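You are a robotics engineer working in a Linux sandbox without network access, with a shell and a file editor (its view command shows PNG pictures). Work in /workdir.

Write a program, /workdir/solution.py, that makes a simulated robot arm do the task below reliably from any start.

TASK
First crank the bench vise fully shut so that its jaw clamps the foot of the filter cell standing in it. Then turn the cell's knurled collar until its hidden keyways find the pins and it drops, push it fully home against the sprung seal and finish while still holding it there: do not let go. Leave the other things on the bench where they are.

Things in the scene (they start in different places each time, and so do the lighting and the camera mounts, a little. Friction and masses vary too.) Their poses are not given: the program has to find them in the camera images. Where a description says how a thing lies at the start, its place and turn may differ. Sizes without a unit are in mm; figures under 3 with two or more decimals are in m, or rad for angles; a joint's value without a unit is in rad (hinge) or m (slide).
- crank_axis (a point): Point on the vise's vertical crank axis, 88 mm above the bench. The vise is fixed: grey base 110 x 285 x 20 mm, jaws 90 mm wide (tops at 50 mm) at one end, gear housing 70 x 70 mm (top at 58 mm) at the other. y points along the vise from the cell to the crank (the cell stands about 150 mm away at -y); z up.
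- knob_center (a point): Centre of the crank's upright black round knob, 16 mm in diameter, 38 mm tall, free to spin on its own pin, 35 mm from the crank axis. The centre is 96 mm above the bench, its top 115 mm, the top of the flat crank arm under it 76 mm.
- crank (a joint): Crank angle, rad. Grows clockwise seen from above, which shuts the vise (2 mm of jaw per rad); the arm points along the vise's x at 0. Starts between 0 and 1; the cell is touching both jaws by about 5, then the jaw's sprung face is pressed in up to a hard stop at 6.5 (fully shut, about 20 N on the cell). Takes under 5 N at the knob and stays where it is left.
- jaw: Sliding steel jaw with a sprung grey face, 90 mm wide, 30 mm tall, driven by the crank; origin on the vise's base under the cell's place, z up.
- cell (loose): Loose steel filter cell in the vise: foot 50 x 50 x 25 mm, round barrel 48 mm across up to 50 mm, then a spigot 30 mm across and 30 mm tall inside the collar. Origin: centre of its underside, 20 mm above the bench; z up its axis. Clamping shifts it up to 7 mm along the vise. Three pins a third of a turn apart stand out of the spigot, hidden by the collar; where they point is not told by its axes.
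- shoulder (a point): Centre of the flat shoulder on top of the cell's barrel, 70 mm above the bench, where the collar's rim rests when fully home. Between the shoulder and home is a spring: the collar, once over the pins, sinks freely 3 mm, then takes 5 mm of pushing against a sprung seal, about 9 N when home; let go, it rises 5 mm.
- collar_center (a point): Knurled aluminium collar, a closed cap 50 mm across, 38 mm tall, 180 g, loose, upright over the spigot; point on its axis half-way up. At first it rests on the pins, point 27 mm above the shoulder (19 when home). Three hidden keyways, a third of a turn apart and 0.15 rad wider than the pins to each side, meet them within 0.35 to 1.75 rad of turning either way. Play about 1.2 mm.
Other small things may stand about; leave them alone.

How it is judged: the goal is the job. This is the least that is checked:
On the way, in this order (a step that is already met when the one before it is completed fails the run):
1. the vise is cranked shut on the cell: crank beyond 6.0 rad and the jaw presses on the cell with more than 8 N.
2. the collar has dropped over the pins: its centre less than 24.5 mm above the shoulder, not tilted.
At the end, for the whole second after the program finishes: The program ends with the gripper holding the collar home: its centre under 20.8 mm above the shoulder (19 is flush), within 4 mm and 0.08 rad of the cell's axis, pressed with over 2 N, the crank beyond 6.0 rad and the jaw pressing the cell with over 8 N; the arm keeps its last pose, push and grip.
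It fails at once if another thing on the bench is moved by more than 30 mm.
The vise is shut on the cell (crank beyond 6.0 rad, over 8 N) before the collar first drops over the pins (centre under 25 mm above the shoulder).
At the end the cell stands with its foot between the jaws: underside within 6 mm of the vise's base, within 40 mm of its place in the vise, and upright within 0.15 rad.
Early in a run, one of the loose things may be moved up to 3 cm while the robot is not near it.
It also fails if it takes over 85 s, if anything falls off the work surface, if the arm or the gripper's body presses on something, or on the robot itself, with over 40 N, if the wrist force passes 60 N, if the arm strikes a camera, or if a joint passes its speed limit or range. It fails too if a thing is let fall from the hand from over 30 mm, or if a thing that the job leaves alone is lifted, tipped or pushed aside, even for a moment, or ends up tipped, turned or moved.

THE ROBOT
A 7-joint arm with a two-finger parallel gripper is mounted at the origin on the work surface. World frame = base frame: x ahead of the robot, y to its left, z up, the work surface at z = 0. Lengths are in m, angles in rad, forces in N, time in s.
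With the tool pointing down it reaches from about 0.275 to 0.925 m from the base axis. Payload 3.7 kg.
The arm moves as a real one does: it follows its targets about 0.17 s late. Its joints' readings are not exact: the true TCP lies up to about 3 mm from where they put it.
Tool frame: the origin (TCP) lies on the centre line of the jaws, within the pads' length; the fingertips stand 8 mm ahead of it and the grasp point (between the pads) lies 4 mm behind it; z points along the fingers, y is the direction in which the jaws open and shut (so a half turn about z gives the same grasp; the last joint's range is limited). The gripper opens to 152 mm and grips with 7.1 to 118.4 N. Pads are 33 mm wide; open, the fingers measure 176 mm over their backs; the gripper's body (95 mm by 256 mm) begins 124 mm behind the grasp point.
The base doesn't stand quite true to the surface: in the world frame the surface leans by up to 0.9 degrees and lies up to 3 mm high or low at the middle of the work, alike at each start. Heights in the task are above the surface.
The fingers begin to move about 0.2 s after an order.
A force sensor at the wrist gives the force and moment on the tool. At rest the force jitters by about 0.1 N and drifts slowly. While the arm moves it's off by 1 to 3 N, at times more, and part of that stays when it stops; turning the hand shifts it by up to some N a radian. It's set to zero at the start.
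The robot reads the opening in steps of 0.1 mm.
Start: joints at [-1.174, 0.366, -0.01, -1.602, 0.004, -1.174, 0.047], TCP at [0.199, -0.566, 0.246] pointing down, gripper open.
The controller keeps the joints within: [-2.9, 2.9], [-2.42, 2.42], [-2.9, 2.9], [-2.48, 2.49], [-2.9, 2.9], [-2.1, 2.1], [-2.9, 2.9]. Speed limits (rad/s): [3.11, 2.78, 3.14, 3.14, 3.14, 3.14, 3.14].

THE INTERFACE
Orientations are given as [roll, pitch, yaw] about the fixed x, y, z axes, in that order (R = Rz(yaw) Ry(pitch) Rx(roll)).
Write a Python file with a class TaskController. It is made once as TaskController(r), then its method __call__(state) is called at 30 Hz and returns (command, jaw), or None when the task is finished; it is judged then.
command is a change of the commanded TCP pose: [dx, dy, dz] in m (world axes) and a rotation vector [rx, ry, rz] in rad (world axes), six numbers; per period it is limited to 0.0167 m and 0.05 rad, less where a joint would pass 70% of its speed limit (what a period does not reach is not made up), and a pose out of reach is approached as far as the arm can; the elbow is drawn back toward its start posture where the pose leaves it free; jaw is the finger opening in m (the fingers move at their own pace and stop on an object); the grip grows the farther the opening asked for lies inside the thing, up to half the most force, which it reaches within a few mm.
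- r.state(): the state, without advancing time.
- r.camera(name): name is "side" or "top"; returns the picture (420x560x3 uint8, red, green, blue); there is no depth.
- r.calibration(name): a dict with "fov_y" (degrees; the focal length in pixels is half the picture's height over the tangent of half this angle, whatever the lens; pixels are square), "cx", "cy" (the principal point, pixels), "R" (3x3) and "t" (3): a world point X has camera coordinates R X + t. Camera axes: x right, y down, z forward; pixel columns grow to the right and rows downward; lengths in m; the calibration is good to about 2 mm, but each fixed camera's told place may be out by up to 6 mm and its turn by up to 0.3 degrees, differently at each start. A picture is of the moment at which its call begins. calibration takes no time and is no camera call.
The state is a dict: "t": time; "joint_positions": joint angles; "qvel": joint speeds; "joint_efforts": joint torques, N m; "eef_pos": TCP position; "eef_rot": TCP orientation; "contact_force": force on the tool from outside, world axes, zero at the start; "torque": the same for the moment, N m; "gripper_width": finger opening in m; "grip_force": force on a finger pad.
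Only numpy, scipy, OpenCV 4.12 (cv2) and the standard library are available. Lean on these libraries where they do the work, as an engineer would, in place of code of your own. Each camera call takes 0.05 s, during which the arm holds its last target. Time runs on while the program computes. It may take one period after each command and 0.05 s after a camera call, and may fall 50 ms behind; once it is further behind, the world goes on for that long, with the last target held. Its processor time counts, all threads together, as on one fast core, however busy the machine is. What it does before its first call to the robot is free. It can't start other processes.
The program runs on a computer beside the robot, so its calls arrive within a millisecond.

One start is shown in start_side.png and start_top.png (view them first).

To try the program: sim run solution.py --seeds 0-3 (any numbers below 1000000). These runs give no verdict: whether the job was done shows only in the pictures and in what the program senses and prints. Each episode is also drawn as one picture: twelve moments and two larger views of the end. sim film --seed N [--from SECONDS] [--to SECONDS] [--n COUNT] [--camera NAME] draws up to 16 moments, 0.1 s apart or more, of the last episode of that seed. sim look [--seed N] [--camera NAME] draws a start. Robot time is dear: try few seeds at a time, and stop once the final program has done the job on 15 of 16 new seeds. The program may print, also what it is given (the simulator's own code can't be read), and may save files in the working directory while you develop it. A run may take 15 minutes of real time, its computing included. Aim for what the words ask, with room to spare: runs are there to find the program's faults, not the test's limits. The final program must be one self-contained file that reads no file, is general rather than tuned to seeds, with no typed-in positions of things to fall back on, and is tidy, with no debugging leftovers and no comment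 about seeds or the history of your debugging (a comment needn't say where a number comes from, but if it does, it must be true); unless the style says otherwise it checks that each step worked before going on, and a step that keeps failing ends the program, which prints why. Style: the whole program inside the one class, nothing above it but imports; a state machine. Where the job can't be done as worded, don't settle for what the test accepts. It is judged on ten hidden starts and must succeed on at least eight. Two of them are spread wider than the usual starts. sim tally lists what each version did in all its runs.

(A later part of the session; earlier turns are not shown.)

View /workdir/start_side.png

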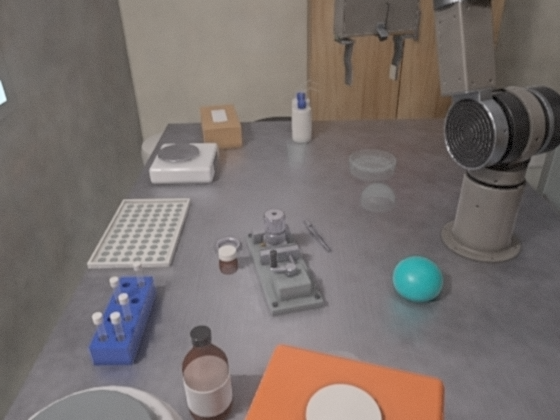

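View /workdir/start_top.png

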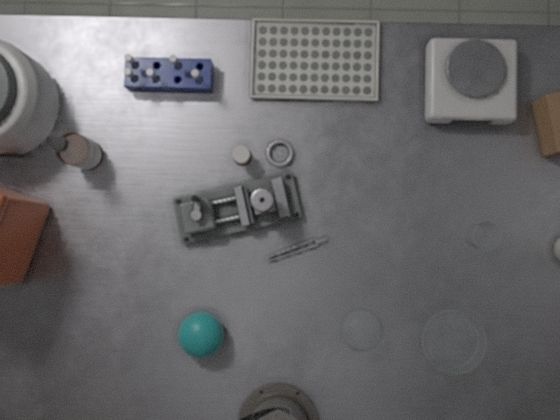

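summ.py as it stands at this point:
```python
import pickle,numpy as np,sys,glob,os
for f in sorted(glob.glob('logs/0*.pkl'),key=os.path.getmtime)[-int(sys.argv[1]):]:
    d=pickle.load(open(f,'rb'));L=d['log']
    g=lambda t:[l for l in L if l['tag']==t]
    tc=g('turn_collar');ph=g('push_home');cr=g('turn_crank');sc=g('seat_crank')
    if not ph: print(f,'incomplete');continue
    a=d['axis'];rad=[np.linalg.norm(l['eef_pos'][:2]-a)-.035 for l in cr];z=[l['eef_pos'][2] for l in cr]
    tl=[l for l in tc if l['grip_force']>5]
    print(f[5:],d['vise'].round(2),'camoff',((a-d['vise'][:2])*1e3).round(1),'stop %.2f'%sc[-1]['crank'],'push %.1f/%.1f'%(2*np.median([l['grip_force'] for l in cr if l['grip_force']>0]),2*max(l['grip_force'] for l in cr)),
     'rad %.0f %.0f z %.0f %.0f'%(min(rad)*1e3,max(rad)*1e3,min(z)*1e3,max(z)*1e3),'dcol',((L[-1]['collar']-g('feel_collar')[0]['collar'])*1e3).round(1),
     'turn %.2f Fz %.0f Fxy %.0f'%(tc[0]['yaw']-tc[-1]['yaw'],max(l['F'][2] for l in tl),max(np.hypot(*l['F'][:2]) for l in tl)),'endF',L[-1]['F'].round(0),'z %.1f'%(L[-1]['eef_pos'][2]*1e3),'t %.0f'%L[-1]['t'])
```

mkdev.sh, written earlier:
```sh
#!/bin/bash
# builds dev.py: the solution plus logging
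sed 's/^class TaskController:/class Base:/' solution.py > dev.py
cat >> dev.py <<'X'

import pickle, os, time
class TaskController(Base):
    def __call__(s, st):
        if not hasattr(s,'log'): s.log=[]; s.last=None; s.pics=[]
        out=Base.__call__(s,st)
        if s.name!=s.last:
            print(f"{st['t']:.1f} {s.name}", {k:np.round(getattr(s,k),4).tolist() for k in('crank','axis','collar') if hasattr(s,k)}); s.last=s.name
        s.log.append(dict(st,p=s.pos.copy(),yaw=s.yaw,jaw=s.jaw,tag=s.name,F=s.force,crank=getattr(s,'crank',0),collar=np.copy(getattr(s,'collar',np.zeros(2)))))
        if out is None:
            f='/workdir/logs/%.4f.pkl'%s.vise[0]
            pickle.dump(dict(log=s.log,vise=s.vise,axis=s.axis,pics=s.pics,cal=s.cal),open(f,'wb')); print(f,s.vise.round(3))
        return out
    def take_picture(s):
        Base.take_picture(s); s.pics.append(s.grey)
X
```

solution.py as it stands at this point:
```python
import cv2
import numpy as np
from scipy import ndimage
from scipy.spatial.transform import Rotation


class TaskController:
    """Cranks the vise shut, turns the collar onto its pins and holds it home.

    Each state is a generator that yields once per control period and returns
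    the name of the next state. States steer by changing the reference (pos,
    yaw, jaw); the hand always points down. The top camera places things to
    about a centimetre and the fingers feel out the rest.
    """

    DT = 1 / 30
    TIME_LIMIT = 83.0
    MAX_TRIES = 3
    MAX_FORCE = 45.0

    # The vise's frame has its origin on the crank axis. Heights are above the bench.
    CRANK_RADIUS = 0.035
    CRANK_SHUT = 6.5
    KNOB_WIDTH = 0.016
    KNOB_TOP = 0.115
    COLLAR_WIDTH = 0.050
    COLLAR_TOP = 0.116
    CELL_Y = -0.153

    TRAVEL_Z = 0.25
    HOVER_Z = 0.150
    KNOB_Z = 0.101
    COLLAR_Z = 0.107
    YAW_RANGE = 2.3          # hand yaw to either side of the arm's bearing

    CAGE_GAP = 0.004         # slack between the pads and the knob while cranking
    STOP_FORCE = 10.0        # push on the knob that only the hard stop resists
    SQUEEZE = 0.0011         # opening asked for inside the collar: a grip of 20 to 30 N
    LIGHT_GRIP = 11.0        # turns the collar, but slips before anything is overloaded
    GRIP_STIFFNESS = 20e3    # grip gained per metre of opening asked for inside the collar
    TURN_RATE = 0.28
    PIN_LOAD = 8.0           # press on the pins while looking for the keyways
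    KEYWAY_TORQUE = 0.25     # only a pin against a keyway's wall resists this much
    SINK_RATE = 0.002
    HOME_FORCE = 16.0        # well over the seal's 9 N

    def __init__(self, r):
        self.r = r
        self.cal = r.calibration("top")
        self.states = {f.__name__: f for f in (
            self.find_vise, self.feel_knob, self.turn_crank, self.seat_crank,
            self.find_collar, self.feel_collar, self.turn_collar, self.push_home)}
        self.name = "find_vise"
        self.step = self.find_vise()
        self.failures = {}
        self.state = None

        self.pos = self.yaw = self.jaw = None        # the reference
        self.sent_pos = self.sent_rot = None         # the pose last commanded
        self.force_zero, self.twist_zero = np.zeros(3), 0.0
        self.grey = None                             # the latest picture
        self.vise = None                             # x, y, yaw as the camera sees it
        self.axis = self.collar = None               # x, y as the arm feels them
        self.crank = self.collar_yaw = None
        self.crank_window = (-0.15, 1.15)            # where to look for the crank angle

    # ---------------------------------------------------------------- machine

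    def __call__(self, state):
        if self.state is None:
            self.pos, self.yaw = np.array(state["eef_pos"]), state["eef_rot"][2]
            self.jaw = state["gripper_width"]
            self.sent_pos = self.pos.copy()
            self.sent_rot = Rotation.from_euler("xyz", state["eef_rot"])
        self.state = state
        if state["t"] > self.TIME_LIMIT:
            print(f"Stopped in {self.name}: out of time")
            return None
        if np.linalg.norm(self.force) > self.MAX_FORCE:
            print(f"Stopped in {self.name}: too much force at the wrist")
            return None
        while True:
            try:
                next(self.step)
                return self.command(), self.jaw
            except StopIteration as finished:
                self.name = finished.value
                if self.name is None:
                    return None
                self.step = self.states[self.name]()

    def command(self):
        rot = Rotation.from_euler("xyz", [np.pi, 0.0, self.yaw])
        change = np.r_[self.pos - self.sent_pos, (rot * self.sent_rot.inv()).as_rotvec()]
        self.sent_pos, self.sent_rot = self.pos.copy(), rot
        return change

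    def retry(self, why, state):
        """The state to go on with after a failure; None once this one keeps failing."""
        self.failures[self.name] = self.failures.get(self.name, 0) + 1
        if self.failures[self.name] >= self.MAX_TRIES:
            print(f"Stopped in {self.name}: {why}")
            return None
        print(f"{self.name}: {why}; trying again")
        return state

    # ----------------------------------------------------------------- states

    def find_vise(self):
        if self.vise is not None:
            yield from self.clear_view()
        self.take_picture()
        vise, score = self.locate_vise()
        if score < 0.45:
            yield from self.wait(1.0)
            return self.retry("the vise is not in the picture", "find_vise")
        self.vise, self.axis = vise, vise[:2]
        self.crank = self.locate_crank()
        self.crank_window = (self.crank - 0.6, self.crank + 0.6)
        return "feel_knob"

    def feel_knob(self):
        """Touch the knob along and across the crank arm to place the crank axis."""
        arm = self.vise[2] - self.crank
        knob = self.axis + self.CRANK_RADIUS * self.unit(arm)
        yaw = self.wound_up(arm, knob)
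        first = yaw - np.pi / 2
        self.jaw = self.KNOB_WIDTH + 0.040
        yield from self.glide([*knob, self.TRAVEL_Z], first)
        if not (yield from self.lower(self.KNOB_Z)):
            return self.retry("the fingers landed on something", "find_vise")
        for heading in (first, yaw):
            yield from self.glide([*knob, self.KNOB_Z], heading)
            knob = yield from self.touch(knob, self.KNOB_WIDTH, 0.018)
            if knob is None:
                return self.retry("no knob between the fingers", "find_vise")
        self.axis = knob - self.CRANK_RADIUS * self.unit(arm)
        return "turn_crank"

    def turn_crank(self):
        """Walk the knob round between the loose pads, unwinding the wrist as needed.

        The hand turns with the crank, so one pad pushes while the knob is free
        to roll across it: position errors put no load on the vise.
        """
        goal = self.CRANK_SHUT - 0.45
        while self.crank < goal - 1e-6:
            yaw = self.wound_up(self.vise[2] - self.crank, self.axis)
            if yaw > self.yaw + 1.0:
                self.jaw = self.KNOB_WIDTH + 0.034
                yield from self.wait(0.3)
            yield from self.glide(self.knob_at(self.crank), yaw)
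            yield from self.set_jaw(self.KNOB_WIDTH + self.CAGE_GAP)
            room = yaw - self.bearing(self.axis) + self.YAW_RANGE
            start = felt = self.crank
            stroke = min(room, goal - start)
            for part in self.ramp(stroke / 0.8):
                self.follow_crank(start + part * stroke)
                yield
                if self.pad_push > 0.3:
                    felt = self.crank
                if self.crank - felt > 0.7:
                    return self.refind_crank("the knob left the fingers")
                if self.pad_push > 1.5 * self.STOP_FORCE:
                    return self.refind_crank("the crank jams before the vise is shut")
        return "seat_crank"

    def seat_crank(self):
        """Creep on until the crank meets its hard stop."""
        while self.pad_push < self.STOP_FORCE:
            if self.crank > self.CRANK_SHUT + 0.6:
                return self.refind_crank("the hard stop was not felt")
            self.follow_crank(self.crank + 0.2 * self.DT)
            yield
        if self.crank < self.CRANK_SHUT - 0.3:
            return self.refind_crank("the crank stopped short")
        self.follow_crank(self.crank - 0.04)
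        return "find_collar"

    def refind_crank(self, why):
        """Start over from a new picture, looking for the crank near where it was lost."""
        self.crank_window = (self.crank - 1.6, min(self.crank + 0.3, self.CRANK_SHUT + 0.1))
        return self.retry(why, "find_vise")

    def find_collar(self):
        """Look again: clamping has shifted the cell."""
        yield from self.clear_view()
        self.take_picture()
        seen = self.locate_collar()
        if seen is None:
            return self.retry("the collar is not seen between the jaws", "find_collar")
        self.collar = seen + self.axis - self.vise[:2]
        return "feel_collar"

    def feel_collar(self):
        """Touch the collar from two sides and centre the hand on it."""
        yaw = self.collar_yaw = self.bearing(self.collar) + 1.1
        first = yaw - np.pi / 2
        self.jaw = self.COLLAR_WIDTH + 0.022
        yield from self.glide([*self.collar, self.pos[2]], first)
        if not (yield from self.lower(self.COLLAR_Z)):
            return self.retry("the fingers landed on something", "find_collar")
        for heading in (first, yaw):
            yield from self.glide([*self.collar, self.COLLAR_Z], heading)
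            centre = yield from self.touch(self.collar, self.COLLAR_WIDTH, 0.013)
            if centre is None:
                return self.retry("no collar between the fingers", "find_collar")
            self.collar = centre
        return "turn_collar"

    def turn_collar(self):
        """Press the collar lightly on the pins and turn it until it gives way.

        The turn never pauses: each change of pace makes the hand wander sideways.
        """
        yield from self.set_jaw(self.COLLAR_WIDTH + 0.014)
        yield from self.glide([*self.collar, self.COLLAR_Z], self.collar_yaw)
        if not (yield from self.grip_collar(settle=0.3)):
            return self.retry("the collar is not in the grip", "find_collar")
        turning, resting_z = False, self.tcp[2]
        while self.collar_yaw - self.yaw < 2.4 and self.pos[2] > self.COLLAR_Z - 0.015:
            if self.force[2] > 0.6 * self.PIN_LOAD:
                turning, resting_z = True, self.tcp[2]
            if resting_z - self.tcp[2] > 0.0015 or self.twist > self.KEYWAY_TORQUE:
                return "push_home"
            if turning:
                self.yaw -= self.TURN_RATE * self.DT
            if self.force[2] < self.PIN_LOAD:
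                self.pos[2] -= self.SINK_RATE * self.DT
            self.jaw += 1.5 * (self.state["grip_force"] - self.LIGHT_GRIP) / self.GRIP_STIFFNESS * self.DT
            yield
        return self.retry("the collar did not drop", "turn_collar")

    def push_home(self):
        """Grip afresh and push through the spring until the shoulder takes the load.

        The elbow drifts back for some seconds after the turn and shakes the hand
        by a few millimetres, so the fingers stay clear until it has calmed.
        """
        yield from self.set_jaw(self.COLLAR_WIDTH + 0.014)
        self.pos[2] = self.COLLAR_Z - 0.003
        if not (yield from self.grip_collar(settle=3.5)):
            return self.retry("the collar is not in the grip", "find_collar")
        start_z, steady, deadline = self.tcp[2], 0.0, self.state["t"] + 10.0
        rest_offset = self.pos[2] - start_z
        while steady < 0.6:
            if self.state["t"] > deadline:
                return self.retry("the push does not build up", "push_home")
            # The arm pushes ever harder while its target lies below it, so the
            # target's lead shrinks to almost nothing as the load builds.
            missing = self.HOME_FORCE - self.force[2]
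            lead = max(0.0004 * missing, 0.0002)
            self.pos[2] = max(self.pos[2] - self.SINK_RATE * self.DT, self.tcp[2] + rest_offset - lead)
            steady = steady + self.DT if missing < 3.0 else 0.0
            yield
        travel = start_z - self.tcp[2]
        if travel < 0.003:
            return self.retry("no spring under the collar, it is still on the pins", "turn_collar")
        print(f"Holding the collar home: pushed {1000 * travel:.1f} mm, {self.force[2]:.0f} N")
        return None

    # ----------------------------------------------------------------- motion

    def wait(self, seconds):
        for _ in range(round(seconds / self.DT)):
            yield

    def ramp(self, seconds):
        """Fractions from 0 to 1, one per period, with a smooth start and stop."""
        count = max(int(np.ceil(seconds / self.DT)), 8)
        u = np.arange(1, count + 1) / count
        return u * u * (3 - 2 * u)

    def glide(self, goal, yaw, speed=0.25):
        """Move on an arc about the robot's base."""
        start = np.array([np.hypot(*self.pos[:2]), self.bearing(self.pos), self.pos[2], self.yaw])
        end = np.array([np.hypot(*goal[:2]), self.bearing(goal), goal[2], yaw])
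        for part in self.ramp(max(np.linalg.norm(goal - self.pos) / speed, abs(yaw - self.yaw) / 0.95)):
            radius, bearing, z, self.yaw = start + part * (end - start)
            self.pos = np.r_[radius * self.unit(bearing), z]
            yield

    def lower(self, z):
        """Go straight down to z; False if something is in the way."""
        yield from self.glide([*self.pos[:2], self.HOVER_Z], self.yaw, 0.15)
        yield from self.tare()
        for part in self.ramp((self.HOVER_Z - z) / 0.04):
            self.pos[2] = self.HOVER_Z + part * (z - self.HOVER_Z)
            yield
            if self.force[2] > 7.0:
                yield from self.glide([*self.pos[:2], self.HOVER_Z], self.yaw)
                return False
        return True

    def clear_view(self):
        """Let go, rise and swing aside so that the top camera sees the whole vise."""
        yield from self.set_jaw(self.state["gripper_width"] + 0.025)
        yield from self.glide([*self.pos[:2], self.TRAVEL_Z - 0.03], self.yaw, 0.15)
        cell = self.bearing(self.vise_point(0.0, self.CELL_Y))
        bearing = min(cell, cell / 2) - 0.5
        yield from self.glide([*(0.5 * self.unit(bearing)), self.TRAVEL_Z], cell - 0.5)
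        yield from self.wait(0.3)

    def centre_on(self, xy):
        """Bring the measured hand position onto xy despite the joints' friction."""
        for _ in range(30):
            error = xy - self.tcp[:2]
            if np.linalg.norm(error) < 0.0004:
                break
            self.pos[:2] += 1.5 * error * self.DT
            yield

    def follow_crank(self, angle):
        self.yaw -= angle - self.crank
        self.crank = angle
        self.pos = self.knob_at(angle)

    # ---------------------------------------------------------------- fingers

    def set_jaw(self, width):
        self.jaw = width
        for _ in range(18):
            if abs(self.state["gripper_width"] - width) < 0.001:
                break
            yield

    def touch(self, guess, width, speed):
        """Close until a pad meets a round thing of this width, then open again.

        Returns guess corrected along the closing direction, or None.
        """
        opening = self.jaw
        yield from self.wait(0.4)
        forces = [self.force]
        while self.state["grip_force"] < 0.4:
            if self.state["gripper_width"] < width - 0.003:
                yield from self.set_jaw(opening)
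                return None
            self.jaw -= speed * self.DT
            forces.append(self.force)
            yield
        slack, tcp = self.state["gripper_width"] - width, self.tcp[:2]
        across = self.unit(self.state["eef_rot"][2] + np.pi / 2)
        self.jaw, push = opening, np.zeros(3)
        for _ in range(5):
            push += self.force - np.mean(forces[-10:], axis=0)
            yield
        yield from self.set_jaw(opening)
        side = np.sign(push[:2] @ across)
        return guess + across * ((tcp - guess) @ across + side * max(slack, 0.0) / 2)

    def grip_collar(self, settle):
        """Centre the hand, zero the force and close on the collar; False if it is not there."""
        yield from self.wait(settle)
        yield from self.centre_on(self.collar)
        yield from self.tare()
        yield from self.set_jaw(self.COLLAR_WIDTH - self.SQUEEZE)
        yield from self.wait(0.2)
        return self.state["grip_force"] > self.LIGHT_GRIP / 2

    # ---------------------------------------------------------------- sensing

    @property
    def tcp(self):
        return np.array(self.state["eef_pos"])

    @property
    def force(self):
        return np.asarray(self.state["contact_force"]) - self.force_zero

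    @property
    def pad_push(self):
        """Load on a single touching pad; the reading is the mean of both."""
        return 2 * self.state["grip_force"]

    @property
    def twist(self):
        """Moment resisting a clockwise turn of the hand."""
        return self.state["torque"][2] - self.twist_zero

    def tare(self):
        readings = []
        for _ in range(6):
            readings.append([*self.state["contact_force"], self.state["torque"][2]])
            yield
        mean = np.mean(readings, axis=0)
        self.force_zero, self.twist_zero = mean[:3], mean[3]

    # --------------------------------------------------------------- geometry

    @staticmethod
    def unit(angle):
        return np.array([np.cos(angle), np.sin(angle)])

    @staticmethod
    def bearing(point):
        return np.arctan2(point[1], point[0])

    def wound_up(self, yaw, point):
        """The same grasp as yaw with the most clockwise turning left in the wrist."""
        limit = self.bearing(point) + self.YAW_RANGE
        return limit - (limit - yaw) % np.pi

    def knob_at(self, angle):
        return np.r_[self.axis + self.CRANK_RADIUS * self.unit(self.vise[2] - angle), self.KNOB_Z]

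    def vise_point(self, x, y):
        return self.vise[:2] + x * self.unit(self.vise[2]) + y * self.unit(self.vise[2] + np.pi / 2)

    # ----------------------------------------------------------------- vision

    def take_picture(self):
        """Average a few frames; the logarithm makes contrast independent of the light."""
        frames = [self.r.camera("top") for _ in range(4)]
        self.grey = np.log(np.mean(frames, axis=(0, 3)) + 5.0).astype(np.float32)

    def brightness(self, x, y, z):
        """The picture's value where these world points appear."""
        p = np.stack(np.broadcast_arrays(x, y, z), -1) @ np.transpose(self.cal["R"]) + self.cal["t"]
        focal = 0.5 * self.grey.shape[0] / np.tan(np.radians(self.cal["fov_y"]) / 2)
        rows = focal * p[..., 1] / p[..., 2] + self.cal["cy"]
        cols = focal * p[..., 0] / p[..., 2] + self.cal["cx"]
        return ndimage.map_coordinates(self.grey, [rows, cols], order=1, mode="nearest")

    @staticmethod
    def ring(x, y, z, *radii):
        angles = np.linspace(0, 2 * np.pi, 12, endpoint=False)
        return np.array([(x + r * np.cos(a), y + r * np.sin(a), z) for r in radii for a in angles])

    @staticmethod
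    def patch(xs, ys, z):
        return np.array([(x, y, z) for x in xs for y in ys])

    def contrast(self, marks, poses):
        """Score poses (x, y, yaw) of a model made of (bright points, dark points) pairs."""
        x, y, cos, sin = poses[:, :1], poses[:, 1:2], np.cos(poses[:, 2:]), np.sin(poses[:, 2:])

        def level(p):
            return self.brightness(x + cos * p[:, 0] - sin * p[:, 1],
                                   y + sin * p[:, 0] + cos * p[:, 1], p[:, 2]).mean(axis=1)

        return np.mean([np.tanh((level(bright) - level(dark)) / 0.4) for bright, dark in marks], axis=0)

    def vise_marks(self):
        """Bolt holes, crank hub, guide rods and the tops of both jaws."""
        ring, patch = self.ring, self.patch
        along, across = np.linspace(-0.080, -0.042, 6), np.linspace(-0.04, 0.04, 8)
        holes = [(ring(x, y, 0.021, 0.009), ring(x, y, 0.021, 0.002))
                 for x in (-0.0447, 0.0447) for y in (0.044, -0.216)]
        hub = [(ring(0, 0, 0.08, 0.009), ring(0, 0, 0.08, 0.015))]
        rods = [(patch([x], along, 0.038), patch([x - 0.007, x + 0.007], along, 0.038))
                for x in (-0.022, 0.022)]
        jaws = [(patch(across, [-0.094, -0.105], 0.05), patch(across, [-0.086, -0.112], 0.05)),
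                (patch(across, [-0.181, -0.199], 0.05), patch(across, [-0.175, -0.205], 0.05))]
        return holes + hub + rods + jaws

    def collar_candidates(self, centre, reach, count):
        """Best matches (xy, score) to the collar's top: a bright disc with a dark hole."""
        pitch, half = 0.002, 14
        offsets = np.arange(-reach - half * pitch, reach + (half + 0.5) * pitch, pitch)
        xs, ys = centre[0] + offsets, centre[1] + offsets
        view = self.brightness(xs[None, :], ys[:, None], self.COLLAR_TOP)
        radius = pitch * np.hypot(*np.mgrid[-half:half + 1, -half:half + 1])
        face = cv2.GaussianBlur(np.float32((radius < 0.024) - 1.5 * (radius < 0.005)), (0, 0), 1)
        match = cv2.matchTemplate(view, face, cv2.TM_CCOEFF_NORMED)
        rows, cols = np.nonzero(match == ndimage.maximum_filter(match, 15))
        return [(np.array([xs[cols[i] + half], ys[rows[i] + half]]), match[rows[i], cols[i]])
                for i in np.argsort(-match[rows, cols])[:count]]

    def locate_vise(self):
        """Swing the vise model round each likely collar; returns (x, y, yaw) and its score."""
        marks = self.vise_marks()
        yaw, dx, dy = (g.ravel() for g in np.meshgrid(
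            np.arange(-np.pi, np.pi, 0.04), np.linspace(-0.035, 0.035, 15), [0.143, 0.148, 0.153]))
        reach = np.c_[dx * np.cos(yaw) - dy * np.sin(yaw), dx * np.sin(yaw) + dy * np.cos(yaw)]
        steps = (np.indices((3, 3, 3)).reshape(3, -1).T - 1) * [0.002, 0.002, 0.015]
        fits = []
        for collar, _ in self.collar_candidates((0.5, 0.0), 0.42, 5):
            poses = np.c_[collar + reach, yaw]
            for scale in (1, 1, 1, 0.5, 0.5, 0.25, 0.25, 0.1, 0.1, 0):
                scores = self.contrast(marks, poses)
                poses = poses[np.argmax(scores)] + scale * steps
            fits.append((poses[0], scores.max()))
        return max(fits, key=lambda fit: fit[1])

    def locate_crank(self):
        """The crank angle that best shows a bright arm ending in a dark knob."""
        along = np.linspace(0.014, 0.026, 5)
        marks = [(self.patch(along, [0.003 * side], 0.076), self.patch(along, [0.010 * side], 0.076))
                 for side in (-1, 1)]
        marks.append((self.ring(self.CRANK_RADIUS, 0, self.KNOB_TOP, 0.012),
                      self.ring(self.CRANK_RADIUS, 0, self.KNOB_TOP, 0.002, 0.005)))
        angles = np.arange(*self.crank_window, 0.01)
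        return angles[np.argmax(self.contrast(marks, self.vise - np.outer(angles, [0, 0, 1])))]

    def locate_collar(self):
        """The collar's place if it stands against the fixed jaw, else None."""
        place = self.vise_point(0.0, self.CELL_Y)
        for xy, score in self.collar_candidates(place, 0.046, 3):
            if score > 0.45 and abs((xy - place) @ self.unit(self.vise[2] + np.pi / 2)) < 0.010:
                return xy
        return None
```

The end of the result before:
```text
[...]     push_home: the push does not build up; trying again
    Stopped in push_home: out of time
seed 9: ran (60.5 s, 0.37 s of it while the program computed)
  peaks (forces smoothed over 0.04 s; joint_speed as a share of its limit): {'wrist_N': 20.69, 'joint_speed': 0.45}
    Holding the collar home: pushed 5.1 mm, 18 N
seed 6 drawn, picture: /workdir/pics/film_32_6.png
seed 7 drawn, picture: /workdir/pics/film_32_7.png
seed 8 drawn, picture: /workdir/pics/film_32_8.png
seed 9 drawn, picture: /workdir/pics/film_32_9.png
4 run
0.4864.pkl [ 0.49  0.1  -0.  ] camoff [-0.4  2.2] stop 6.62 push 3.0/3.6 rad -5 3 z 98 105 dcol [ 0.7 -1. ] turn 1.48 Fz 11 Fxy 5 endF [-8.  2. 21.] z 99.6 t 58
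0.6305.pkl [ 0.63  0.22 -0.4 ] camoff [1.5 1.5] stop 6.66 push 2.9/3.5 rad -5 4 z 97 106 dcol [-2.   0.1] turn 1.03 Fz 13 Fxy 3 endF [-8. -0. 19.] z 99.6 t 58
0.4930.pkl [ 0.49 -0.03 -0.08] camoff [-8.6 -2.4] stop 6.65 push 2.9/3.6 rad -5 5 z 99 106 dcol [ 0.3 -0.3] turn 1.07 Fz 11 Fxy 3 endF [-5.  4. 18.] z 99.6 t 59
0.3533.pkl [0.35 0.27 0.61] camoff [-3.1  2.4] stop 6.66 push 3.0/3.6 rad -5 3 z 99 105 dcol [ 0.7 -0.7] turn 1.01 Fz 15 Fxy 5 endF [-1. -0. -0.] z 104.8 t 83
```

```bash
cd /workdir; python3 - <<'E'
import pickle,numpy as np
np.set_printoptions(precision=1,suppress=True,linewidth=220,floatmode='fixed')
L=pickle.load(open(f'logs/0.3533.pkl','rb'))['log'];q0=L[-1]['joint_positions'];print(q0.round(3).tolist())
t0=[l['t'] for l in L if l['tag']=='push_home'][0]
for l in [l for l in L if t0+17>l['t']>t0-1][::8]:print(f"{l['t']:.2f} {l['p'][2]*1e3:.2f} {l['eef_pos'][2]*1e3:.2f} g{l['grip_force']:.0f}",l['F'],(l['joint_positions']-q0)*1e3,l['joint_efforts'])
E
```

```text
[0.486, 0.328, -0.115, -2.068, 0.053, -0.747, -0.081]
47.71 105.80 106.82 g11 [-3.6 -1.3 11.2] [  68.3   17.0  -85.7   21.2   46.5  -11.5 -369.0] [ 16.1  -0.8 -14.4  27.7   2.8  -1.0   0.9]
47.98 105.53 106.61 g11 [-1.8 -0.4  5.6] [  75.3   19.4  -94.1   22.9   51.3  -11.4 -298.7] [ 16.1  -2.8 -14.9  28.2   2.7  -1.2   0.8]
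48.24 105.00 106.04 g11 [-1.7 -0.2  2.8] [  81.6   22.3 -102.0   24.0   55.8  -11.3 -225.8] [ 15.7  -3.9 -15.7  28.5   2.3  -0.1   0.8]
48.51 104.47 105.33 g11 [-2.4  0.4  0.1] [  87.2   25.2 -109.4   24.8   59.9  -11.4 -153.9] [ 15.4  -5.5 -16.4  29.6   2.0   1.7   0.8]
48.77 104.20 104.92 g11 [-3.6  0.6  1.5] [  92.2   27.5 -115.8   25.8   63.6  -11.4  -84.9] [ 12.8  -6.7 -15.4  29.3   1.7   3.4   0.8]
49.04 104.00 104.91 g0 [ 0.1 -4.1 -0.0] [  92.3   27.6 -116.1   25.9   63.5   -8.1  -61.6] [-17.4 -23.5   8.7  24.1  -2.6   2.5   0.8]
49.31 104.00 104.19 g0 [-0.3 -3.6  0.1] [  83.7   27.6 -102.8   25.9   57.3   -6.2  -55.4] [-18.0 -55.3   6.2  12.5  -5.0   2.5   0.8]
49.58 104.00 103.89 g0 [ 0.2 -3.4 -0.2] [ 72.9  26.5 -91.7  24.9  50.3  -5.1 -50.6] [-17.2 -81.7   6.4   2.5  -5.0   2.4   0.8]
49.84 104.00 104.70 g0 [ 0.2 -3.5  0.2] [ 65.7  20.3 -83.2  19.5  45.3  -5.1 -46.2] [-17.6 -75.8   6.7   3.2  -5.0   2.8   0.8]
50.11 104.00 104.76 g0 [-0.0 -3.6  0.0] [ 60.0  17.9 -75.6  17.2  41.0  -3.8 -42.2] [-17.6 -77.0   6.6   3.1  -5.0   2.5   0.8]
50.38 104.00 104.73 g0 [-0.2 -3.6  0.1] [ 54.6  16.2 -68.9  15.5  37.2  -3.8 -38.7] [-17.6 -77.0   6.7   3.1  -5.0   2.6   0.8]
50.64 104.00 104.70 g0 [ 0.0 -3.7  0.2] [ 49.7  14.7 -62.7  14.1  33.9  -3.7 -35.4] [-17.6 -76.9   6.7   3.1  -5.0   2.9   0.8]
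50.91 104.00 104.71 g0 [-0.1 -4.0  0.1] [ 45.1  13.4 -57.0  12.9  30.8  -2.5 -32.5] [-17.5 -76.9   6.7   3.1  -5.0   2.4   0.8]
51.17 104.00 104.70 g0 [-0.1 -4.0 -0.1] [ 41.0  12.2 -51.8  11.8  28.1  -2.4 -29.7] [-17.5 -76.8   6.8   3.2  -5.0   2.3   0.8]
51.44 104.00 104.70 g0 [-0.1 -3.9 -0.1] [ 37.3  11.1 -47.2  10.8  25.6  -2.5 -27.3] [-17.5 -76.8   6.7   3.2  -5.0   2.4   0.8]
51.71 104.00 104.70 g0 [-0.0 -3.8 -0.1] [ 33.9  10.1 -42.9   9.9  23.3  -2.5 -25.1] [-17.5 -76.7   6.8   3.2  -5.0   2.6   0.8]
51.98 104.00 104.68 g0 [-0.1 -3.8 -0.1] [ 30.7   9.2 -39.0   9.0  21.3  -2.5 -23.1] [-17.5 -76.7   6.8   3.2  -5.0   2.9   0.8]
52.24 104.00 104.72 g0 [ 0.1 -3.9  0.0] [ 27.9   8.4 -35.5   8.3  19.4  -1.2 -21.3] [-17.5 -76.6   6.8   3.1  -4.9   2.4   0.8]
52.51 104.00 104.69 g0 [ 0.1 -3.9 -0.1] [ 25.3   7.7 -32.2   7.5  17.7  -1.2 -19.6] [-17.4 -76.6   6.8   3.2  -5.0   2.2   0.8]
52.77 104.00 104.70 g0 [0.2 0.1 0.1] [ 22.9   7.0 -29.3   7.0  16.2  -1.2 -18.1] [-17.4 -76.6   6.8   3.2  -5.0   2.1   0.8]
53.04 104.00 104.71 g0 [-0.0 -0.0  0.0] [ 20.8   6.4 -26.6   6.3  14.8  -1.2 -16.8] [-17.4 -76.6   6.8   3.2  -5.0   2.0   0.8]
53.31 104.00 104.68 g21 [-0.6  2.1  0.6] [ 19.0   5.8 -23.9   5.8  14.7  -1.2 -15.5] [-18.6 -76.0   5.7   3.0  -6.5   2.1   0.8]
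53.58 103.47 104.62 g21 [-1.1  5.1  1.9] [ 17.3   5.5 -21.5   5.4  12.9  -1.2 -14.4] [-20.0 -74.7   4.4   2.3  -6.4   2.6   0.8]
53.84 102.93 104.28 g21 [-1.8  4.9  2.5] [ 15.5   5.4 -19.4   4.5  12.1  -0.1 -13.6] [-20.0 -72.3   4.4   2.5  -6.4   2.7   0.8]
54.11 102.40 103.91 g21 [-2.1  4.8  3.1] [ 13.9   5.4 -17.5   3.5  11.3   1.1 -12.8] [-20.0 -69.6   4.5   2.5  -6.4   2.8   0.8]
54.38 101.87 103.56 g21 [-2.4  4.8  3.5] [ 12.5   5.5 -15.8   2.7  10.7   2.3 -12.2] [-20.0 -66.7   4.5   2.5  -6.4   2.9   0.8]
54.64 101.33 103.26 g21 [-2.7  4.7  3.7] [ 11.2   5.5 -14.1   1.8  10.1   3.5 -11.6] [-20.0 -63.5   4.6   2.5  -6.4   3.0   0.8]
54.91 100.80 102.95 g21 [-3.0  4.6  4.2] [ 10.0   5.5 -12.7   1.0   9.5   4.7 -11.1] [-20.0 -60.1   4.6   2.6  -6.4   3.1   0.8]
55.17 100.27 102.67 g21 [-3.1  4.4  4.6] [  8.9   5.5 -11.4   0.2   9.1   5.9 -10.6] [-20.0 -56.6   4.6   2.6  -6.4   3.2   0.8]
55.44 99.73 102.38 g21 [-3.6  4.5  5.2] [  7.9   5.5 -10.2  -0.6   8.6   7.1 -10.2] [-20.0 -52.8   4.7   2.7  -6.4   3.3   0.8]
55.71 99.20 102.13 g21 [-3.9  4.2  5.5] [ 6.9  5.4 -9.2 -1.4  8.3  8.3 -9.9] [-20.0 -48.9   4.7   2.8  -6.4   3.4   0.8]
55.98 98.67 101.84 g21 [-4.0  4.2  5.8] [ 6.1  5.5 -8.2 -2.1  8.0  9.4 -9.6] [-19.9 -44.9   4.8   2.9  -6.3   3.5   0.8]
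56.24 98.13 101.60 g21 [-4.2  4.1  6.2] [ 5.4  5.5 -7.3 -2.8  7.8 10.5 -9.3] [-19.9 -40.7   4.8   3.0  -6.3   3.6   0.8]
56.51 97.60 101.37 g21 [-4.6  4.0  6.6] [ 4.7  5.4 -6.5 -3.5  7.6 11.6 -9.1] [-19.9 -36.4   4.9   3.1  -6.3   3.8   0.8]
56.77 97.07 101.14 g21 [-4.7  3.9  6.7] [ 4.0  5.4 -5.8 -4.2  7.4 12.8 -9.0] [-19.9 -32.0   4.9   3.2  -6.3   3.9   0.8]
57.04 96.64 100.90 g21 [-4.9  3.7  7.0] [ 3.4  5.4 -5.1 -4.9  7.2 13.9 -8.8] [-19.9 -27.6   5.0   3.3  -6.3   4.0   0.8]
57.31 96.52 100.75 g21 [-5.0  3.6  7.1] [ 3.0  5.5 -4.6 -5.3  7.0 14.5 -8.7] [-19.9 -26.8   5.0   3.3  -6.3   4.1   0.8]
57.58 96.51 100.69 g21 [-5.0  3.5  7.2] [ 2.5  5.4 -4.1 -5.5  6.8 14.8 -8.4] [-19.9 -26.3   5.0   3.3  -6.3   4.1   0.8]
57.84 96.47 100.64 g21 [-5.1  3.5  7.3] [ 2.2  5.4 -3.6 -5.6  6.6 14.8 -8.2] [-19.9 -27.0   5.0   3.3  -6.3   4.1   0.8]
58.11 96.49 100.60 g21 [-5.0  3.6  7.4] [ 1.8  5.5 -3.3 -5.7  6.4 14.9 -8.0] [-19.9 -27.2   5.0   3.2  -6.3   4.1   0.8]
58.38 96.45 100.58 g21 [-5.0  3.5  7.4] [ 1.6  5.4 -2.9 -5.7  6.2 14.9 -7.8] [-19.9 -27.5   5.0   3.1  -6.3   4.1   0.8]
58.64 96.44 100.56 g21 [-4.8  3.6  7.4] [ 1.4  5.4 -2.6 -5.8  6.1 14.9 -7.7] [-19.9 -27.6   5.0   3.0  -6.3   4.2   0.8]
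58.91 96.39 100.52 g21 [-4.6  3.5  7.4] [ 1.1  5.4 -2.2 -5.9  5.9 14.9 -7.6] [-19.9 -27.5   5.0   2.9  -6.3   4.3   0.8]
59.17 96.40 100.50 g21 [-4.5  3.7  7.5] [ 0.9  5.4 -2.0 -5.9  5.8 14.9 -7.4] [-19.9 -27.8   5.0   2.8  -6.3   4.3   0.8]
59.44 96.35 100.50 g21 [-4.4  3.8  7.3] [ 0.7  5.4 -1.7 -5.9  5.6 14.9 -7.3] [-19.9 -27.8   5.0   2.7  -6.3   4.4   0.8]
59.71 96.37 100.48 g21 [-4.3  3.7  7.4] [ 0.5  5.4 -1.5 -5.9  5.6 14.9 -7.2] [-19.9 -28.1   5.0   2.7  -6.3   4.4   0.8]
59.98 96.40 100.46 g21 [-4.5  3.7  7.6] [ 0.4  5.4 -1.3 -5.9  5.4 14.9 -7.1] [-19.9 -28.6   5.0   2.7  -6.3   4.3   0.8]
60.24 96.39 100.43 g21 [-4.7  3.5  7.6] [ 0.2  5.5 -1.1 -6.0  5.3 14.9 -7.0] [-19.9 -28.9   5.0   2.6  -6.3   4.3   0.8]
60.51 96.42 100.44 g21 [-4.9  3.5  7.7] [ 0.1  5.4 -1.0 -6.0  5.3 14.9 -6.9] [-19.9 -29.3   5.0   2.5  -6.3   4.3   0.8]
60.77 96.36 100.43 g21 [-5.1  3.5  7.5] [-0.0  5.4 -0.8 -6.0  5.2 14.8 -6.8] [-19.9 -29.4   5.0   2.4  -6.3   4.3   0.8]
61.04 96.37 100.42 g21 [-5.2  3.4  7.6] [-0.1  5.4 -0.7 -6.0  5.1 14.8 -6.7] [-19.9 -29.5   5.0   2.3  -6.3   4.4   0.8]
61.31 96.38 100.42 g21 [-5.4  3.4  7.6] [-0.3  5.4 -0.6 -6.0  5.0 14.8 -6.7] [-19.9 -29.4   5.0   2.2  -6.3   4.4   0.8]
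61.58 96.32 100.42 g21 [-5.6  3.4  7.4] [-0.4  5.4 -0.5 -6.0  5.0 14.8 -6.6] [-19.9 -29.6   5.0   2.2  -6.3   4.4   0.8]
61.84 96.34 100.40 g21 [-5.8  3.3  7.6] [-0.4  5.4 -0.4 -6.0  5.0 14.9 -6.6] [-19.9 -29.4   5.0   2.0  -6.3   4.4   0.8]
62.11 96.32 100.41 g21 [-5.8  3.2  7.5] [-0.5  5.4 -0.3 -6.0  4.9 14.8 -6.5] [-19.9 -29.5   5.0   2.0  -6.3   4.4   0.8]
62.38 96.35 100.40 g21 [-5.9  3.2  7.6] [-0.6  5.4 -0.2 -6.0  4.9 14.8 -6.5] [-19.9 -29.6   5.1   2.0  -6.3   4.4   0.8]
62.64 96.27 100.38 g21 [-6.0  3.1  7.4] [-0.7  5.4 -0.2 -6.1  4.9 14.8 -6.5] [-19.9 -29.7   5.1   1.9  -6.3   4.5   0.8]
62.91 96.29 100.38 g21 [-6.1  3.3  7.5] [-0.7  5.5 -0.1 -6.1  4.8 14.8 -6.4] [-19.9 -29.8   5.1   1.8  -6.3   4.5   0.8]
63.17 96.25 100.39 g21 [-6.1  3.2  7.4] [-0.8  5.4 -0.0 -6.0  4.8 14.8 -6.4] [-19.9 -30.1   5.1   1.8  -6.3   4.5   0.8]
63.44 96.32 100.39 g21 [-6.1  3.1  7.6] [-0.8  5.4  0.0 -6.1  4.8 14.8 -6.4] [-19.9 -29.9   5.1   1.7  -6.3   4.5   0.8]
63.71 96.32 100.47 g0 [ 0.1 -0.2 -0.1] [-1.4  5.5 -0.0 -6.0  3.0 19.0 -6.4] [-17.1 -11.8   5.1   1.4  -4.7   2.4   0.8]
63.98 104.00 100.44 g0 [-0.2  0.0 -0.3] [-1.6  5.5 -0.1 -6.0  3.0 10.0 -4.5] [-10.4 -58.2   1.6  20.9  -5.8  -2.3   0.8]
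64.24 104.00 101.19 g0 [ 0.1 -0.1  0.1] [-1.6  5.5  0.0 -3.6  1.4  1.7 -3.9] [ -4.8 -84.6  -1.1  28.3  -4.8  -2.5   0.8]
64.51 104.00 104.07 g0 [0.2 0.0 0.0] [-1.6  1.4  0.0 -0.1  1.4  0.4 -3.8] [  0.9 -74.8  -3.4  28.5  -4.6  -2.4   0.8]
64.78 104.00 104.57 g0 [ 0.2  0.0 -0.0] [-1.6  0.7 -0.0  0.5  1.4  0.1 -3.7] [  6.3 -76.3  -5.3  28.6  -4.5  -2.4   0.8]
65.04 104.00 104.65 g0 [0.1 0.1 0.2] [-1.6  0.7 -0.0  0.7  1.4  0.0 -3.7] [ 11.3 -76.3  -6.9  28.6  -4.4  -2.4   0.8]
65.31 104.00 104.68 g0 [0.2 0.0 0.2] [-1.6  0.6  0.0  0.7  1.4  0.0 -3.6] [ 16.0 -76.3  -8.3  28.6  -4.4  -2.4   0.8]
65.58 104.00 104.69 g0 [0.1 0.1 0.3] [-1.6  0.6  0.0  0.7  1.4  0.0 -3.5] [ 20.4 -76.3  -9.4  28.6  -4.4  -2.4   0.8]
```

```bash
cd /workdir; python3 - <<'E'
s=open('solution.py').read()
def between(a,b,new):
    global s
    i=s.index(a);j=s.index(b,i);s=s[:i]+new+s[j:]
between("        start_z, steady, deadline","        travel = start_z",'''        start_z, steady, deadline = self.tcp[2], 0.0, self.state["t"] + 14.0
        while steady < 0.6:
            if self.state["t"] > deadline:
                return self.retry("the push does not build up", "push_home")
            missing = self.HOME_FORCE - self.force[2]
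            self.pos[2] -= self.PUSH_RATE * np.clip(missing / 10.0, -1, 1) * self.DT
            steady = steady + self.DT if missing < 3.0 else 0.0
            yield
''')
s=s.replace("    HOME_FORCE =","    PUSH_RATE = 0.003\n    HOME_FORCE =")
open('solution.py','w').write(s)
E
./mkdev.sh; sim run dev.py --seeds 8-11 | grep -v "{'crank\|^    /work\|printed"; python3 summ.py 4
```

```text
seed 8: ran (59.04 s, 0.28 s of it while the program computed)
  peaks (forces smoothed over 0.04 s; joint_speed as a share of its limit): {'wrist_N': 20.52, 'joint_speed': 0.41}
    Holding the collar home: pushed 4.8 mm, 18 N
seed 9: ran (59.53 s, 0.37 s of it while the program computed)
  peaks (forces smoothed over 0.04 s; joint_speed as a share of its limit): {'wrist_N': 24.37, 'joint_speed': 0.45}
    Holding the collar home: pushed 5.1 mm, 21 N
seed 10: ran (59.74 s, 0.38 s of it while the program computed)
  peaks (forces smoothed over 0.04 s; joint_speed as a share of its limit): {'wrist_N': 20.33, 'joint_speed': 0.44}
    Holding the collar home: pushed 5.1 mm, 18 N
seed 11: ran (60.2 s, 0.33 s of it while the program computed)
  peaks (forces smoothed over 0.04 s; joint_speed as a share of its limit): {'wrist_N': 22.37, 'joint_speed': 0.41}
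    Holding the collar home: pushed 5.2 mm, 20 N
seed 8 drawn, picture: /workdir/pics/film_36_8.png
seed 9 drawn, picture: /workdir/pics/film_36_9.png
seed 10 drawn, picture: /workdir/pics/film_36_10.png
seed 11 drawn, picture: /workdir/pics/film_36_11.png
4 run
0.3533.pkl [0.35 0.27 0.61] camoff [-3.1  2.4] stop 6.66 push 3.0/3.6 rad -5 3 z 99 105 dcol [ 0.7 -0.7] turn 1.01 Fz 15 Fxy 5 endF [-9.  3. 18.] z 99.8 t 58
0.4930.pkl [ 0.49 -0.03 -0.08] camoff [-8.6 -2.4] stop 6.65 push 2.9/3.6 rad -5 5 z 99 106 dcol [ 0.3 -0.3] turn 1.07 Fz 11 Fxy 3 endF [-6.  3. 21.] z 99.5 t 58
0.5873.pkl [ 0.59 -0.09 -0.4 ] camoff [-0.9 -0.6] stop 6.66 push 2.8/3.5 rad -5 5 z 98 105 dcol [ 0.8 -1.2] turn 0.49 Fz 12 Fxy 4 endF [-5.  5. 18.] z 99.6 t 58
0.4926.pkl [ 0.49  0.03 -0.4 ] camoff [ 4.  -0.7] stop 6.62 push 2.8/3.5 rad -5 5 z 99 105 dcol [ 0.9 -0.9] turn 0.76 Fz 13 Fxy 2 endF [-4.  4. 20.] z 99.5 t 59
```

```bash
cd /workdir; for v in A B; do cp dev.py stress$v.py; done
cat >> stressA.py <<'E'
    def locate_vise(s):
        s.cal=dict(s.r.calibration('top')); s.cal['t']=s.cal['t']+s.cal['R']@np.array([0,.013,0])
        return Base.locate_vise(s)
    def locate_crank(s): return Base.locate_crank(s)+(.25 if not s.failures else 0)
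E
cat >> stressB.py <<'E'
    def locate_vise(s):
        s.cal=dict(s.r.calibration('top')); s.cal['t']=s.cal['t']+s.cal['R']@np.array([-.013,0,0])
        return Base.locate_vise(s)
    @property
    def twist(s):
        return 1. if not s.failures and s.collar_yaw-s.yaw>.1 else s.state["torque"][2]-s.twist_zero
E
(sim run stressA.py --seeds 10-10 > a.txt; sim run stressB.py --seeds 11-11 > b.txt); cut -c1-130 a.txt b.txt; python3 summ.py 2
```

```text
seed 10: ran (51.87 s, 0.3 s of it while the program computed)
  peaks (forces smoothed over 0.04 s; joint_speed as a share of its limit): {'wrist_N': 19.06, 'joint_speed': 0.4}
  printed:
    0.0 feel_knob {'crank': 0.75, 'axis': [0.5873, -0.1003]}
    10.5 turn_crank {'crank': 0.75, 'axis': [0.5937, -0.0834]}
    22.1 seat_crank {'crank': 6.0567, 'axis': [0.5937, -0.0834]}
    26.4 find_collar {'crank': 6.87, 'axis': [0.5937, -0.0834]}
    29.6 feel_collar {'crank': 6.87, 'axis': [0.5937, -0.0834], 'collar': [0.53, -0.2223]}
    39.2 turn_collar {'crank': 6.87, 'axis': [0.5937, -0.0834], 'collar': [0.5245, -0.2269]}
    43.1 push_home {'crank': 6.87, 'axis': [0.5937, -0.0834], 'collar': [0.5245, -0.2269]}
    Holding the collar home: pushed 5.1 mm, 17 N
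    50.6 None {'crank': 6.87, 'axis': [0.5937, -0.0834], 'collar': [0.5245, -0.2269]}
    /workdir/logs/0.5873.pkl [ 0.587 -0.1   -0.401]
seed 10 drawn, picture: /workdir/pics/film_37_10.png
1 run
seed 11: ran (71.67 s, 0.27 s of it while the program computed)
  peaks (forces smoothed over 0.04 s; joint_speed as a share of its limit): {'wrist_N': 23.69, 'joint_speed': 0.41}
  printed:
    0.0 feel_knob {'crank': 0.1, 'axis': [0.5057, 0.0288]}
    12.4 turn_crank {'crank': 0.1, 'axis': [0.4969, 0.0282]}
    28.9 seat_crank {'crank': 6.0567, 'axis': [0.4969, 0.0282]}
    31.7 find_collar {'crank': 6.5833, 'axis': [0.4969, 0.0282]}
    34.8 feel_collar {'crank': 6.5833, 'axis': [0.4969, 0.0282], 'collar': [0.4398, -0.1129]}
    45.4 turn_collar {'crank': 6.5833, 'axis': [0.4969, 0.0282], 'collar': [0.4407, -0.1139]}
    48.2 push_home {'crank': 6.5833, 'axis': [0.4969, 0.0282], 'collar': [0.4407, -0.1139]}
    push_home: no spring under the collar, it is still on the pins; trying again
    54.7 turn_collar {'crank': 6.5833, 'axis': [0.4969, 0.0282], 'collar': [0.4407, -0.1139]}
    62.4 push_home {'crank': 6.5833, 'axis': [0.4969, 0.0282], 'collar': [0.4407, -0.1139]}
    Holding the collar home: pushed 5.1 mm, 21 N
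    70.4 None {'crank': 6.5833, 'axis': [0.4969, 0.0282], 'collar': [0.4407, -0.1139]}
    /workdir/logs/0.5057.pkl [ 0.506  0.029 -0.397]
seed 11 drawn, picture: /workdir/pics/film_38_11.png
1 run
0.5873.pkl [ 0.59 -0.1  -0.4 ] camoff [ 6.4 16.9] stop 6.91 push 3.0/3.4 rad -5 4 z 97 105 dcol [-5.5 -4.6] turn 0.40 Fz 12 Fxy 2 endF [-3.  6. 17.] z 99.6 t 51
0.5057.pkl [ 0.51  0.03 -0.4 ] camoff [-8.7 -0.6] stop 6.62 push 2.8/3.5 rad -5 5 z 99 105 dcol [ 0.8 -1. ] turn 0.81 Fz 18 Fxy 13 endF [-5.  4. 21.] z 99.7 t 70
```

```bash
cd /workdir; sim run solution.py --seeds 100-107 | grep -v "printed\|drawn"
```

```text
seed 100: ran (56.91 s, 0.41 s of it while the program computed)
  peaks (forces smoothed over 0.04 s; joint_speed as a share of its limit): {'wrist_N': 25.43, 'joint_speed': 0.4}
    Holding the collar home: pushed 5.1 mm, 23 N
seed 101: ran (61.94 s, 0.34 s of it while the program computed)
  peaks (forces smoothed over 0.04 s; joint_speed as a share of its limit): {'wrist_N': 26.53, 'joint_speed': 0.41}
    Holding the collar home: pushed 5.1 mm, 23 N
seed 102: ran (60.16 s, 0.42 s of it while the program computed)
  peaks (forces smoothed over 0.04 s; joint_speed as a share of its limit): {'wrist_N': 27.01, 'joint_speed': 0.43}
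    Holding the collar home: pushed 5.1 mm, 23 N
seed 103: ran (59.58 s, 0.42 s of it while the program computed)
  peaks (forces smoothed over 0.04 s; joint_speed as a share of its limit): {'wrist_N': 25.68, 'joint_speed': 0.42}
    Holding the collar home: pushed 5.1 mm, 23 N
seed 104: ran (55.58 s, 0.38 s of it while the program computed)
  peaks (forces smoothed over 0.04 s; joint_speed as a share of its limit): {'wrist_N': 23.42, 'joint_speed': 0.41}
    Holding the collar home: pushed 5.2 mm, 21 N
seed 105: ran (60.36 s, 0.39 s of it while the program computed)
  peaks (forces smoothed over 0.04 s; joint_speed as a share of its limit): {'wrist_N': 26.83, 'joint_speed': 0.41}
    Holding the collar home: pushed 5.1 mm, 23 N
seed 106: ran (59.15 s, 0.42 s of it while the program computed)
  peaks (forces smoothed over 0.04 s; joint_speed as a share of its limit): {'wrist_N': 24.21, 'joint_speed': 0.4}
    Holding the collar home: pushed 5.1 mm, 21 N
seed 107: ran (58.19 s, 0.39 s of it while the program computed)
  peaks (forces smoothed over 0.04 s; joint_speed as a share of its limit): {'wrist_N': 20.07, 'joint_speed': 0.42}
    Holding the collar home: pushed 5.2 mm, 19 N
8 run
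```

```bash
cd /workdir; sim run solution.py --seeds 108-115 | grep -v "printed"; sim tally; python3 - <<'E'
import glob,cv2,numpy as np,re
fs=sorted([f for f in glob.glob('pics/film_*_1??.png')],key=lambda f:f[-7:])
T=[]
for f in fs:
    a=cv2.imread(f);T.append(a[675+100:675+400,600+130:600+450])
cv2.imwrite('z.png',np.vstack([np.hstack(T[i:i+4]) for i in range(0,16,4)]))
E
```

View /workdir/z.png

```text
seed 108: ran (60.92 s, 0.38 s of it while the program computed)
  peaks (forces smoothed over 0.04 s; joint_speed as a share of its limit): {'wrist_N': 24.13, 'joint_speed': 0.41}
    Holding the collar home: pushed 5.1 mm, 21 N
seed 109: ran (57.58 s, 0.44 s of it while the program computed)
  peaks (forces smoothed over 0.04 s; joint_speed as a share of its limit): {'wrist_N': 18.98, 'joint_speed': 0.41}
    Holding the collar home: pushed 5.0 mm, 17 N
seed 110: ran (61.25 s, 0.18 s of it while the program computed)
  peaks (forces smoothed over 0.04 s; joint_speed as a share of its limit): {'wrist_N': 23.51, 'joint_speed': 0.41}
    Holding the collar home: pushed 5.1 mm, 22 N
seed 111: ran (57.1 s, 0.23 s of it while the program computed)
  peaks (forces smoothed over 0.04 s; joint_speed as a share of its limit): {'wrist_N': 24.52, 'joint_speed': 0.41}
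    Holding the collar home: pushed 5.1 mm, 20 N
seed 112: ran (62.09 s, 0.39 s of it while the program computed)
  peaks (forces smoothed over 0.04 s; joint_speed as a share of its limit): {'wrist_N': 23.28, 'joint_speed': 0.41}
    Holding the collar home: pushed 5.1 mm, 20 N
seed 113: ran (58.36 s, 0.39 s of it while the program computed)
  peaks (forces smoothed over 0.04 s; joint_speed as a share of its limit): {'wrist_N': 23.74, 'joint_speed': 0.42}
    Holding the collar home: pushed 5.2 mm, 21 N
seed 114: ran (61.24 s, 0.38 s of it while the program computed)
  peaks (forces smoothed over 0.04 s; joint_speed as a share of its limit): {'wrist_N': 21.92, 'joint_speed': 0.41}
    Holding the collar home: pushed 5.2 mm, 19 N
seed 115: ran (63.42 s, 0.38 s of it while the program computed)
  peaks (forces smoothed over 0.04 s; joint_speed as a share of its limit): {'wrist_N': 21.17, 'joint_speed': 0.41}
    Holding the collar home: pushed 5.1 mm, 18 N
seed 108 drawn, picture: /workdir/pics/film_54_108.png
seed 109 drawn, picture: /workdir/pics/film_54_109.png
seed 110 drawn, picture: /workdir/pics/film_54_110.png
seed 111 drawn, picture: /workdir/pics/film_54_111.png
seed 112 drawn, picture: /workdir/pics/film_54_112.png
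seed 113 drawn, picture: /workdir/pics/film_54_113.png
seed 114 drawn, picture: /workdir/pics/film_54_114.png
seed 115 drawn, picture: /workdir/pics/film_54_115.png
8 run
version 1, cap.py: 1 runs, on seeds 0; peak wrist force 0 N, highest fall 0 mm, largest shift of a thing to be left alone 0 mm
version 2, cap.py: 15 runs, on seeds 1-15; peak wrist force 0 N, highest fall 0 mm, largest shift of a thing to be left alone 0 mm
version 3, exp.py: 1 runs, on seeds 0; peak wrist force 19 N, highest fall 0 mm, largest shift of a thing to be left alone 0 mm
version 4, dev.py: 1 runs, on seeds 0; peak wrist force 16 N, highest fall 0 mm, largest shift of a thing to be left alone 0 mm
version 5, dev.py: 3 runs, on seeds 0-2; peak wrist force 35 N, highest fall 0 mm, largest shift of a thing to be left alone 0 mm
version 6, dev.py: 3 runs, on seeds 0-2; peak wrist force 31 N, highest fall 0 mm, largest shift of a thing to be left alone 0 mm
version 7, dev.py: 4 runs, on seeds 3-6; peak wrist force 34 N, highest fall 0 mm, largest shift of a thing to be left alone 0 mm
version 8, dev.py: 4 runs, on seeds 6-9; peak wrist force 23 N, highest fall 2 mm, largest shift of a thing to be left alone 0 mm
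version 9, dev.py: 4 runs, on seeds 8-11; peak wrist force 24 N, highest fall 0 mm, largest shift of a thing to be left alone 0 mm
version 10, stressA.py: 1 runs, on seeds 10; peak wrist force 19 N, highest fall 0 mm, largest shift of a thing to be left alone 0 mm
version 11, stressB.py: 1 runs, on seeds 11; peak wrist force 24 N, highest fall 0 mm, largest shift of a thing to be left alone 0 mm
version 12, solution.py as it stands: 16 runs, on seeds 100-115; peak wrist force 27 N, highest fall 0 mm, largest shift of a thing to be left alone 0 mm
```

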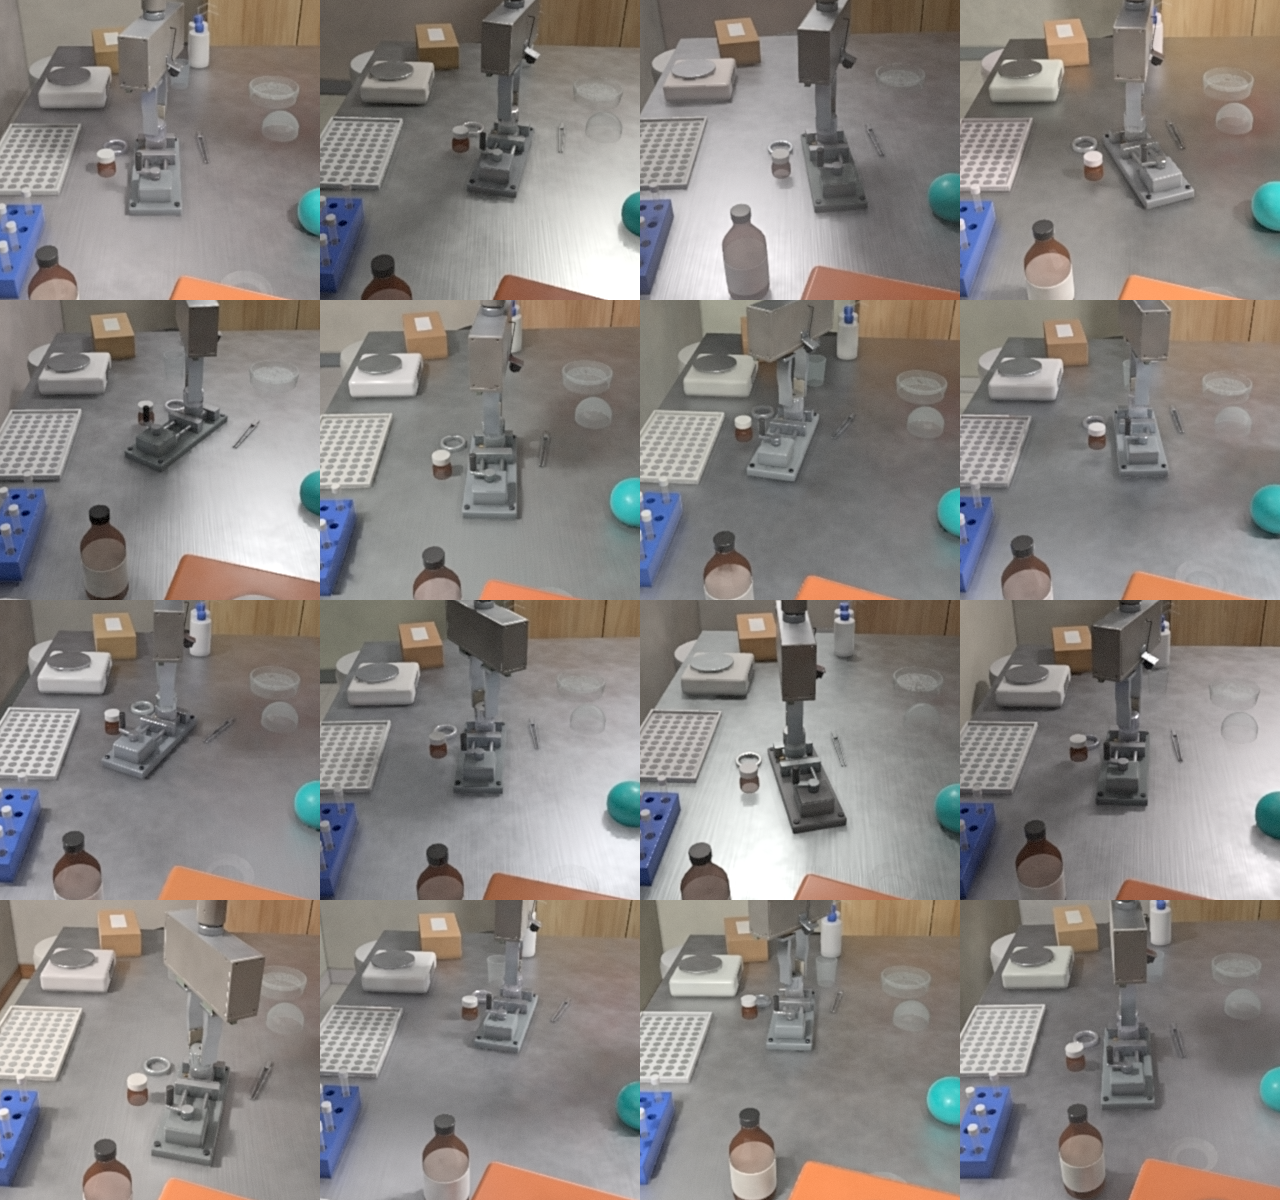

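```bash
cd /workdir; rm -rf data logs __pycache__ cap.py dev.py exp.py stress?.py v0.py vis.py show.py pl.py summ.py mkdev.sh a.txt b.txt z*.png; ls; sim tally | tail -1
```

```text
pics
solution.py
start_side.png
start_top.png
version 12, solution.py as it stands: 16 runs, on seeds 100-115; peak wrist force 27 N, highest fall 0 mm, largest shift of a thing to be left alone 0 mm
```

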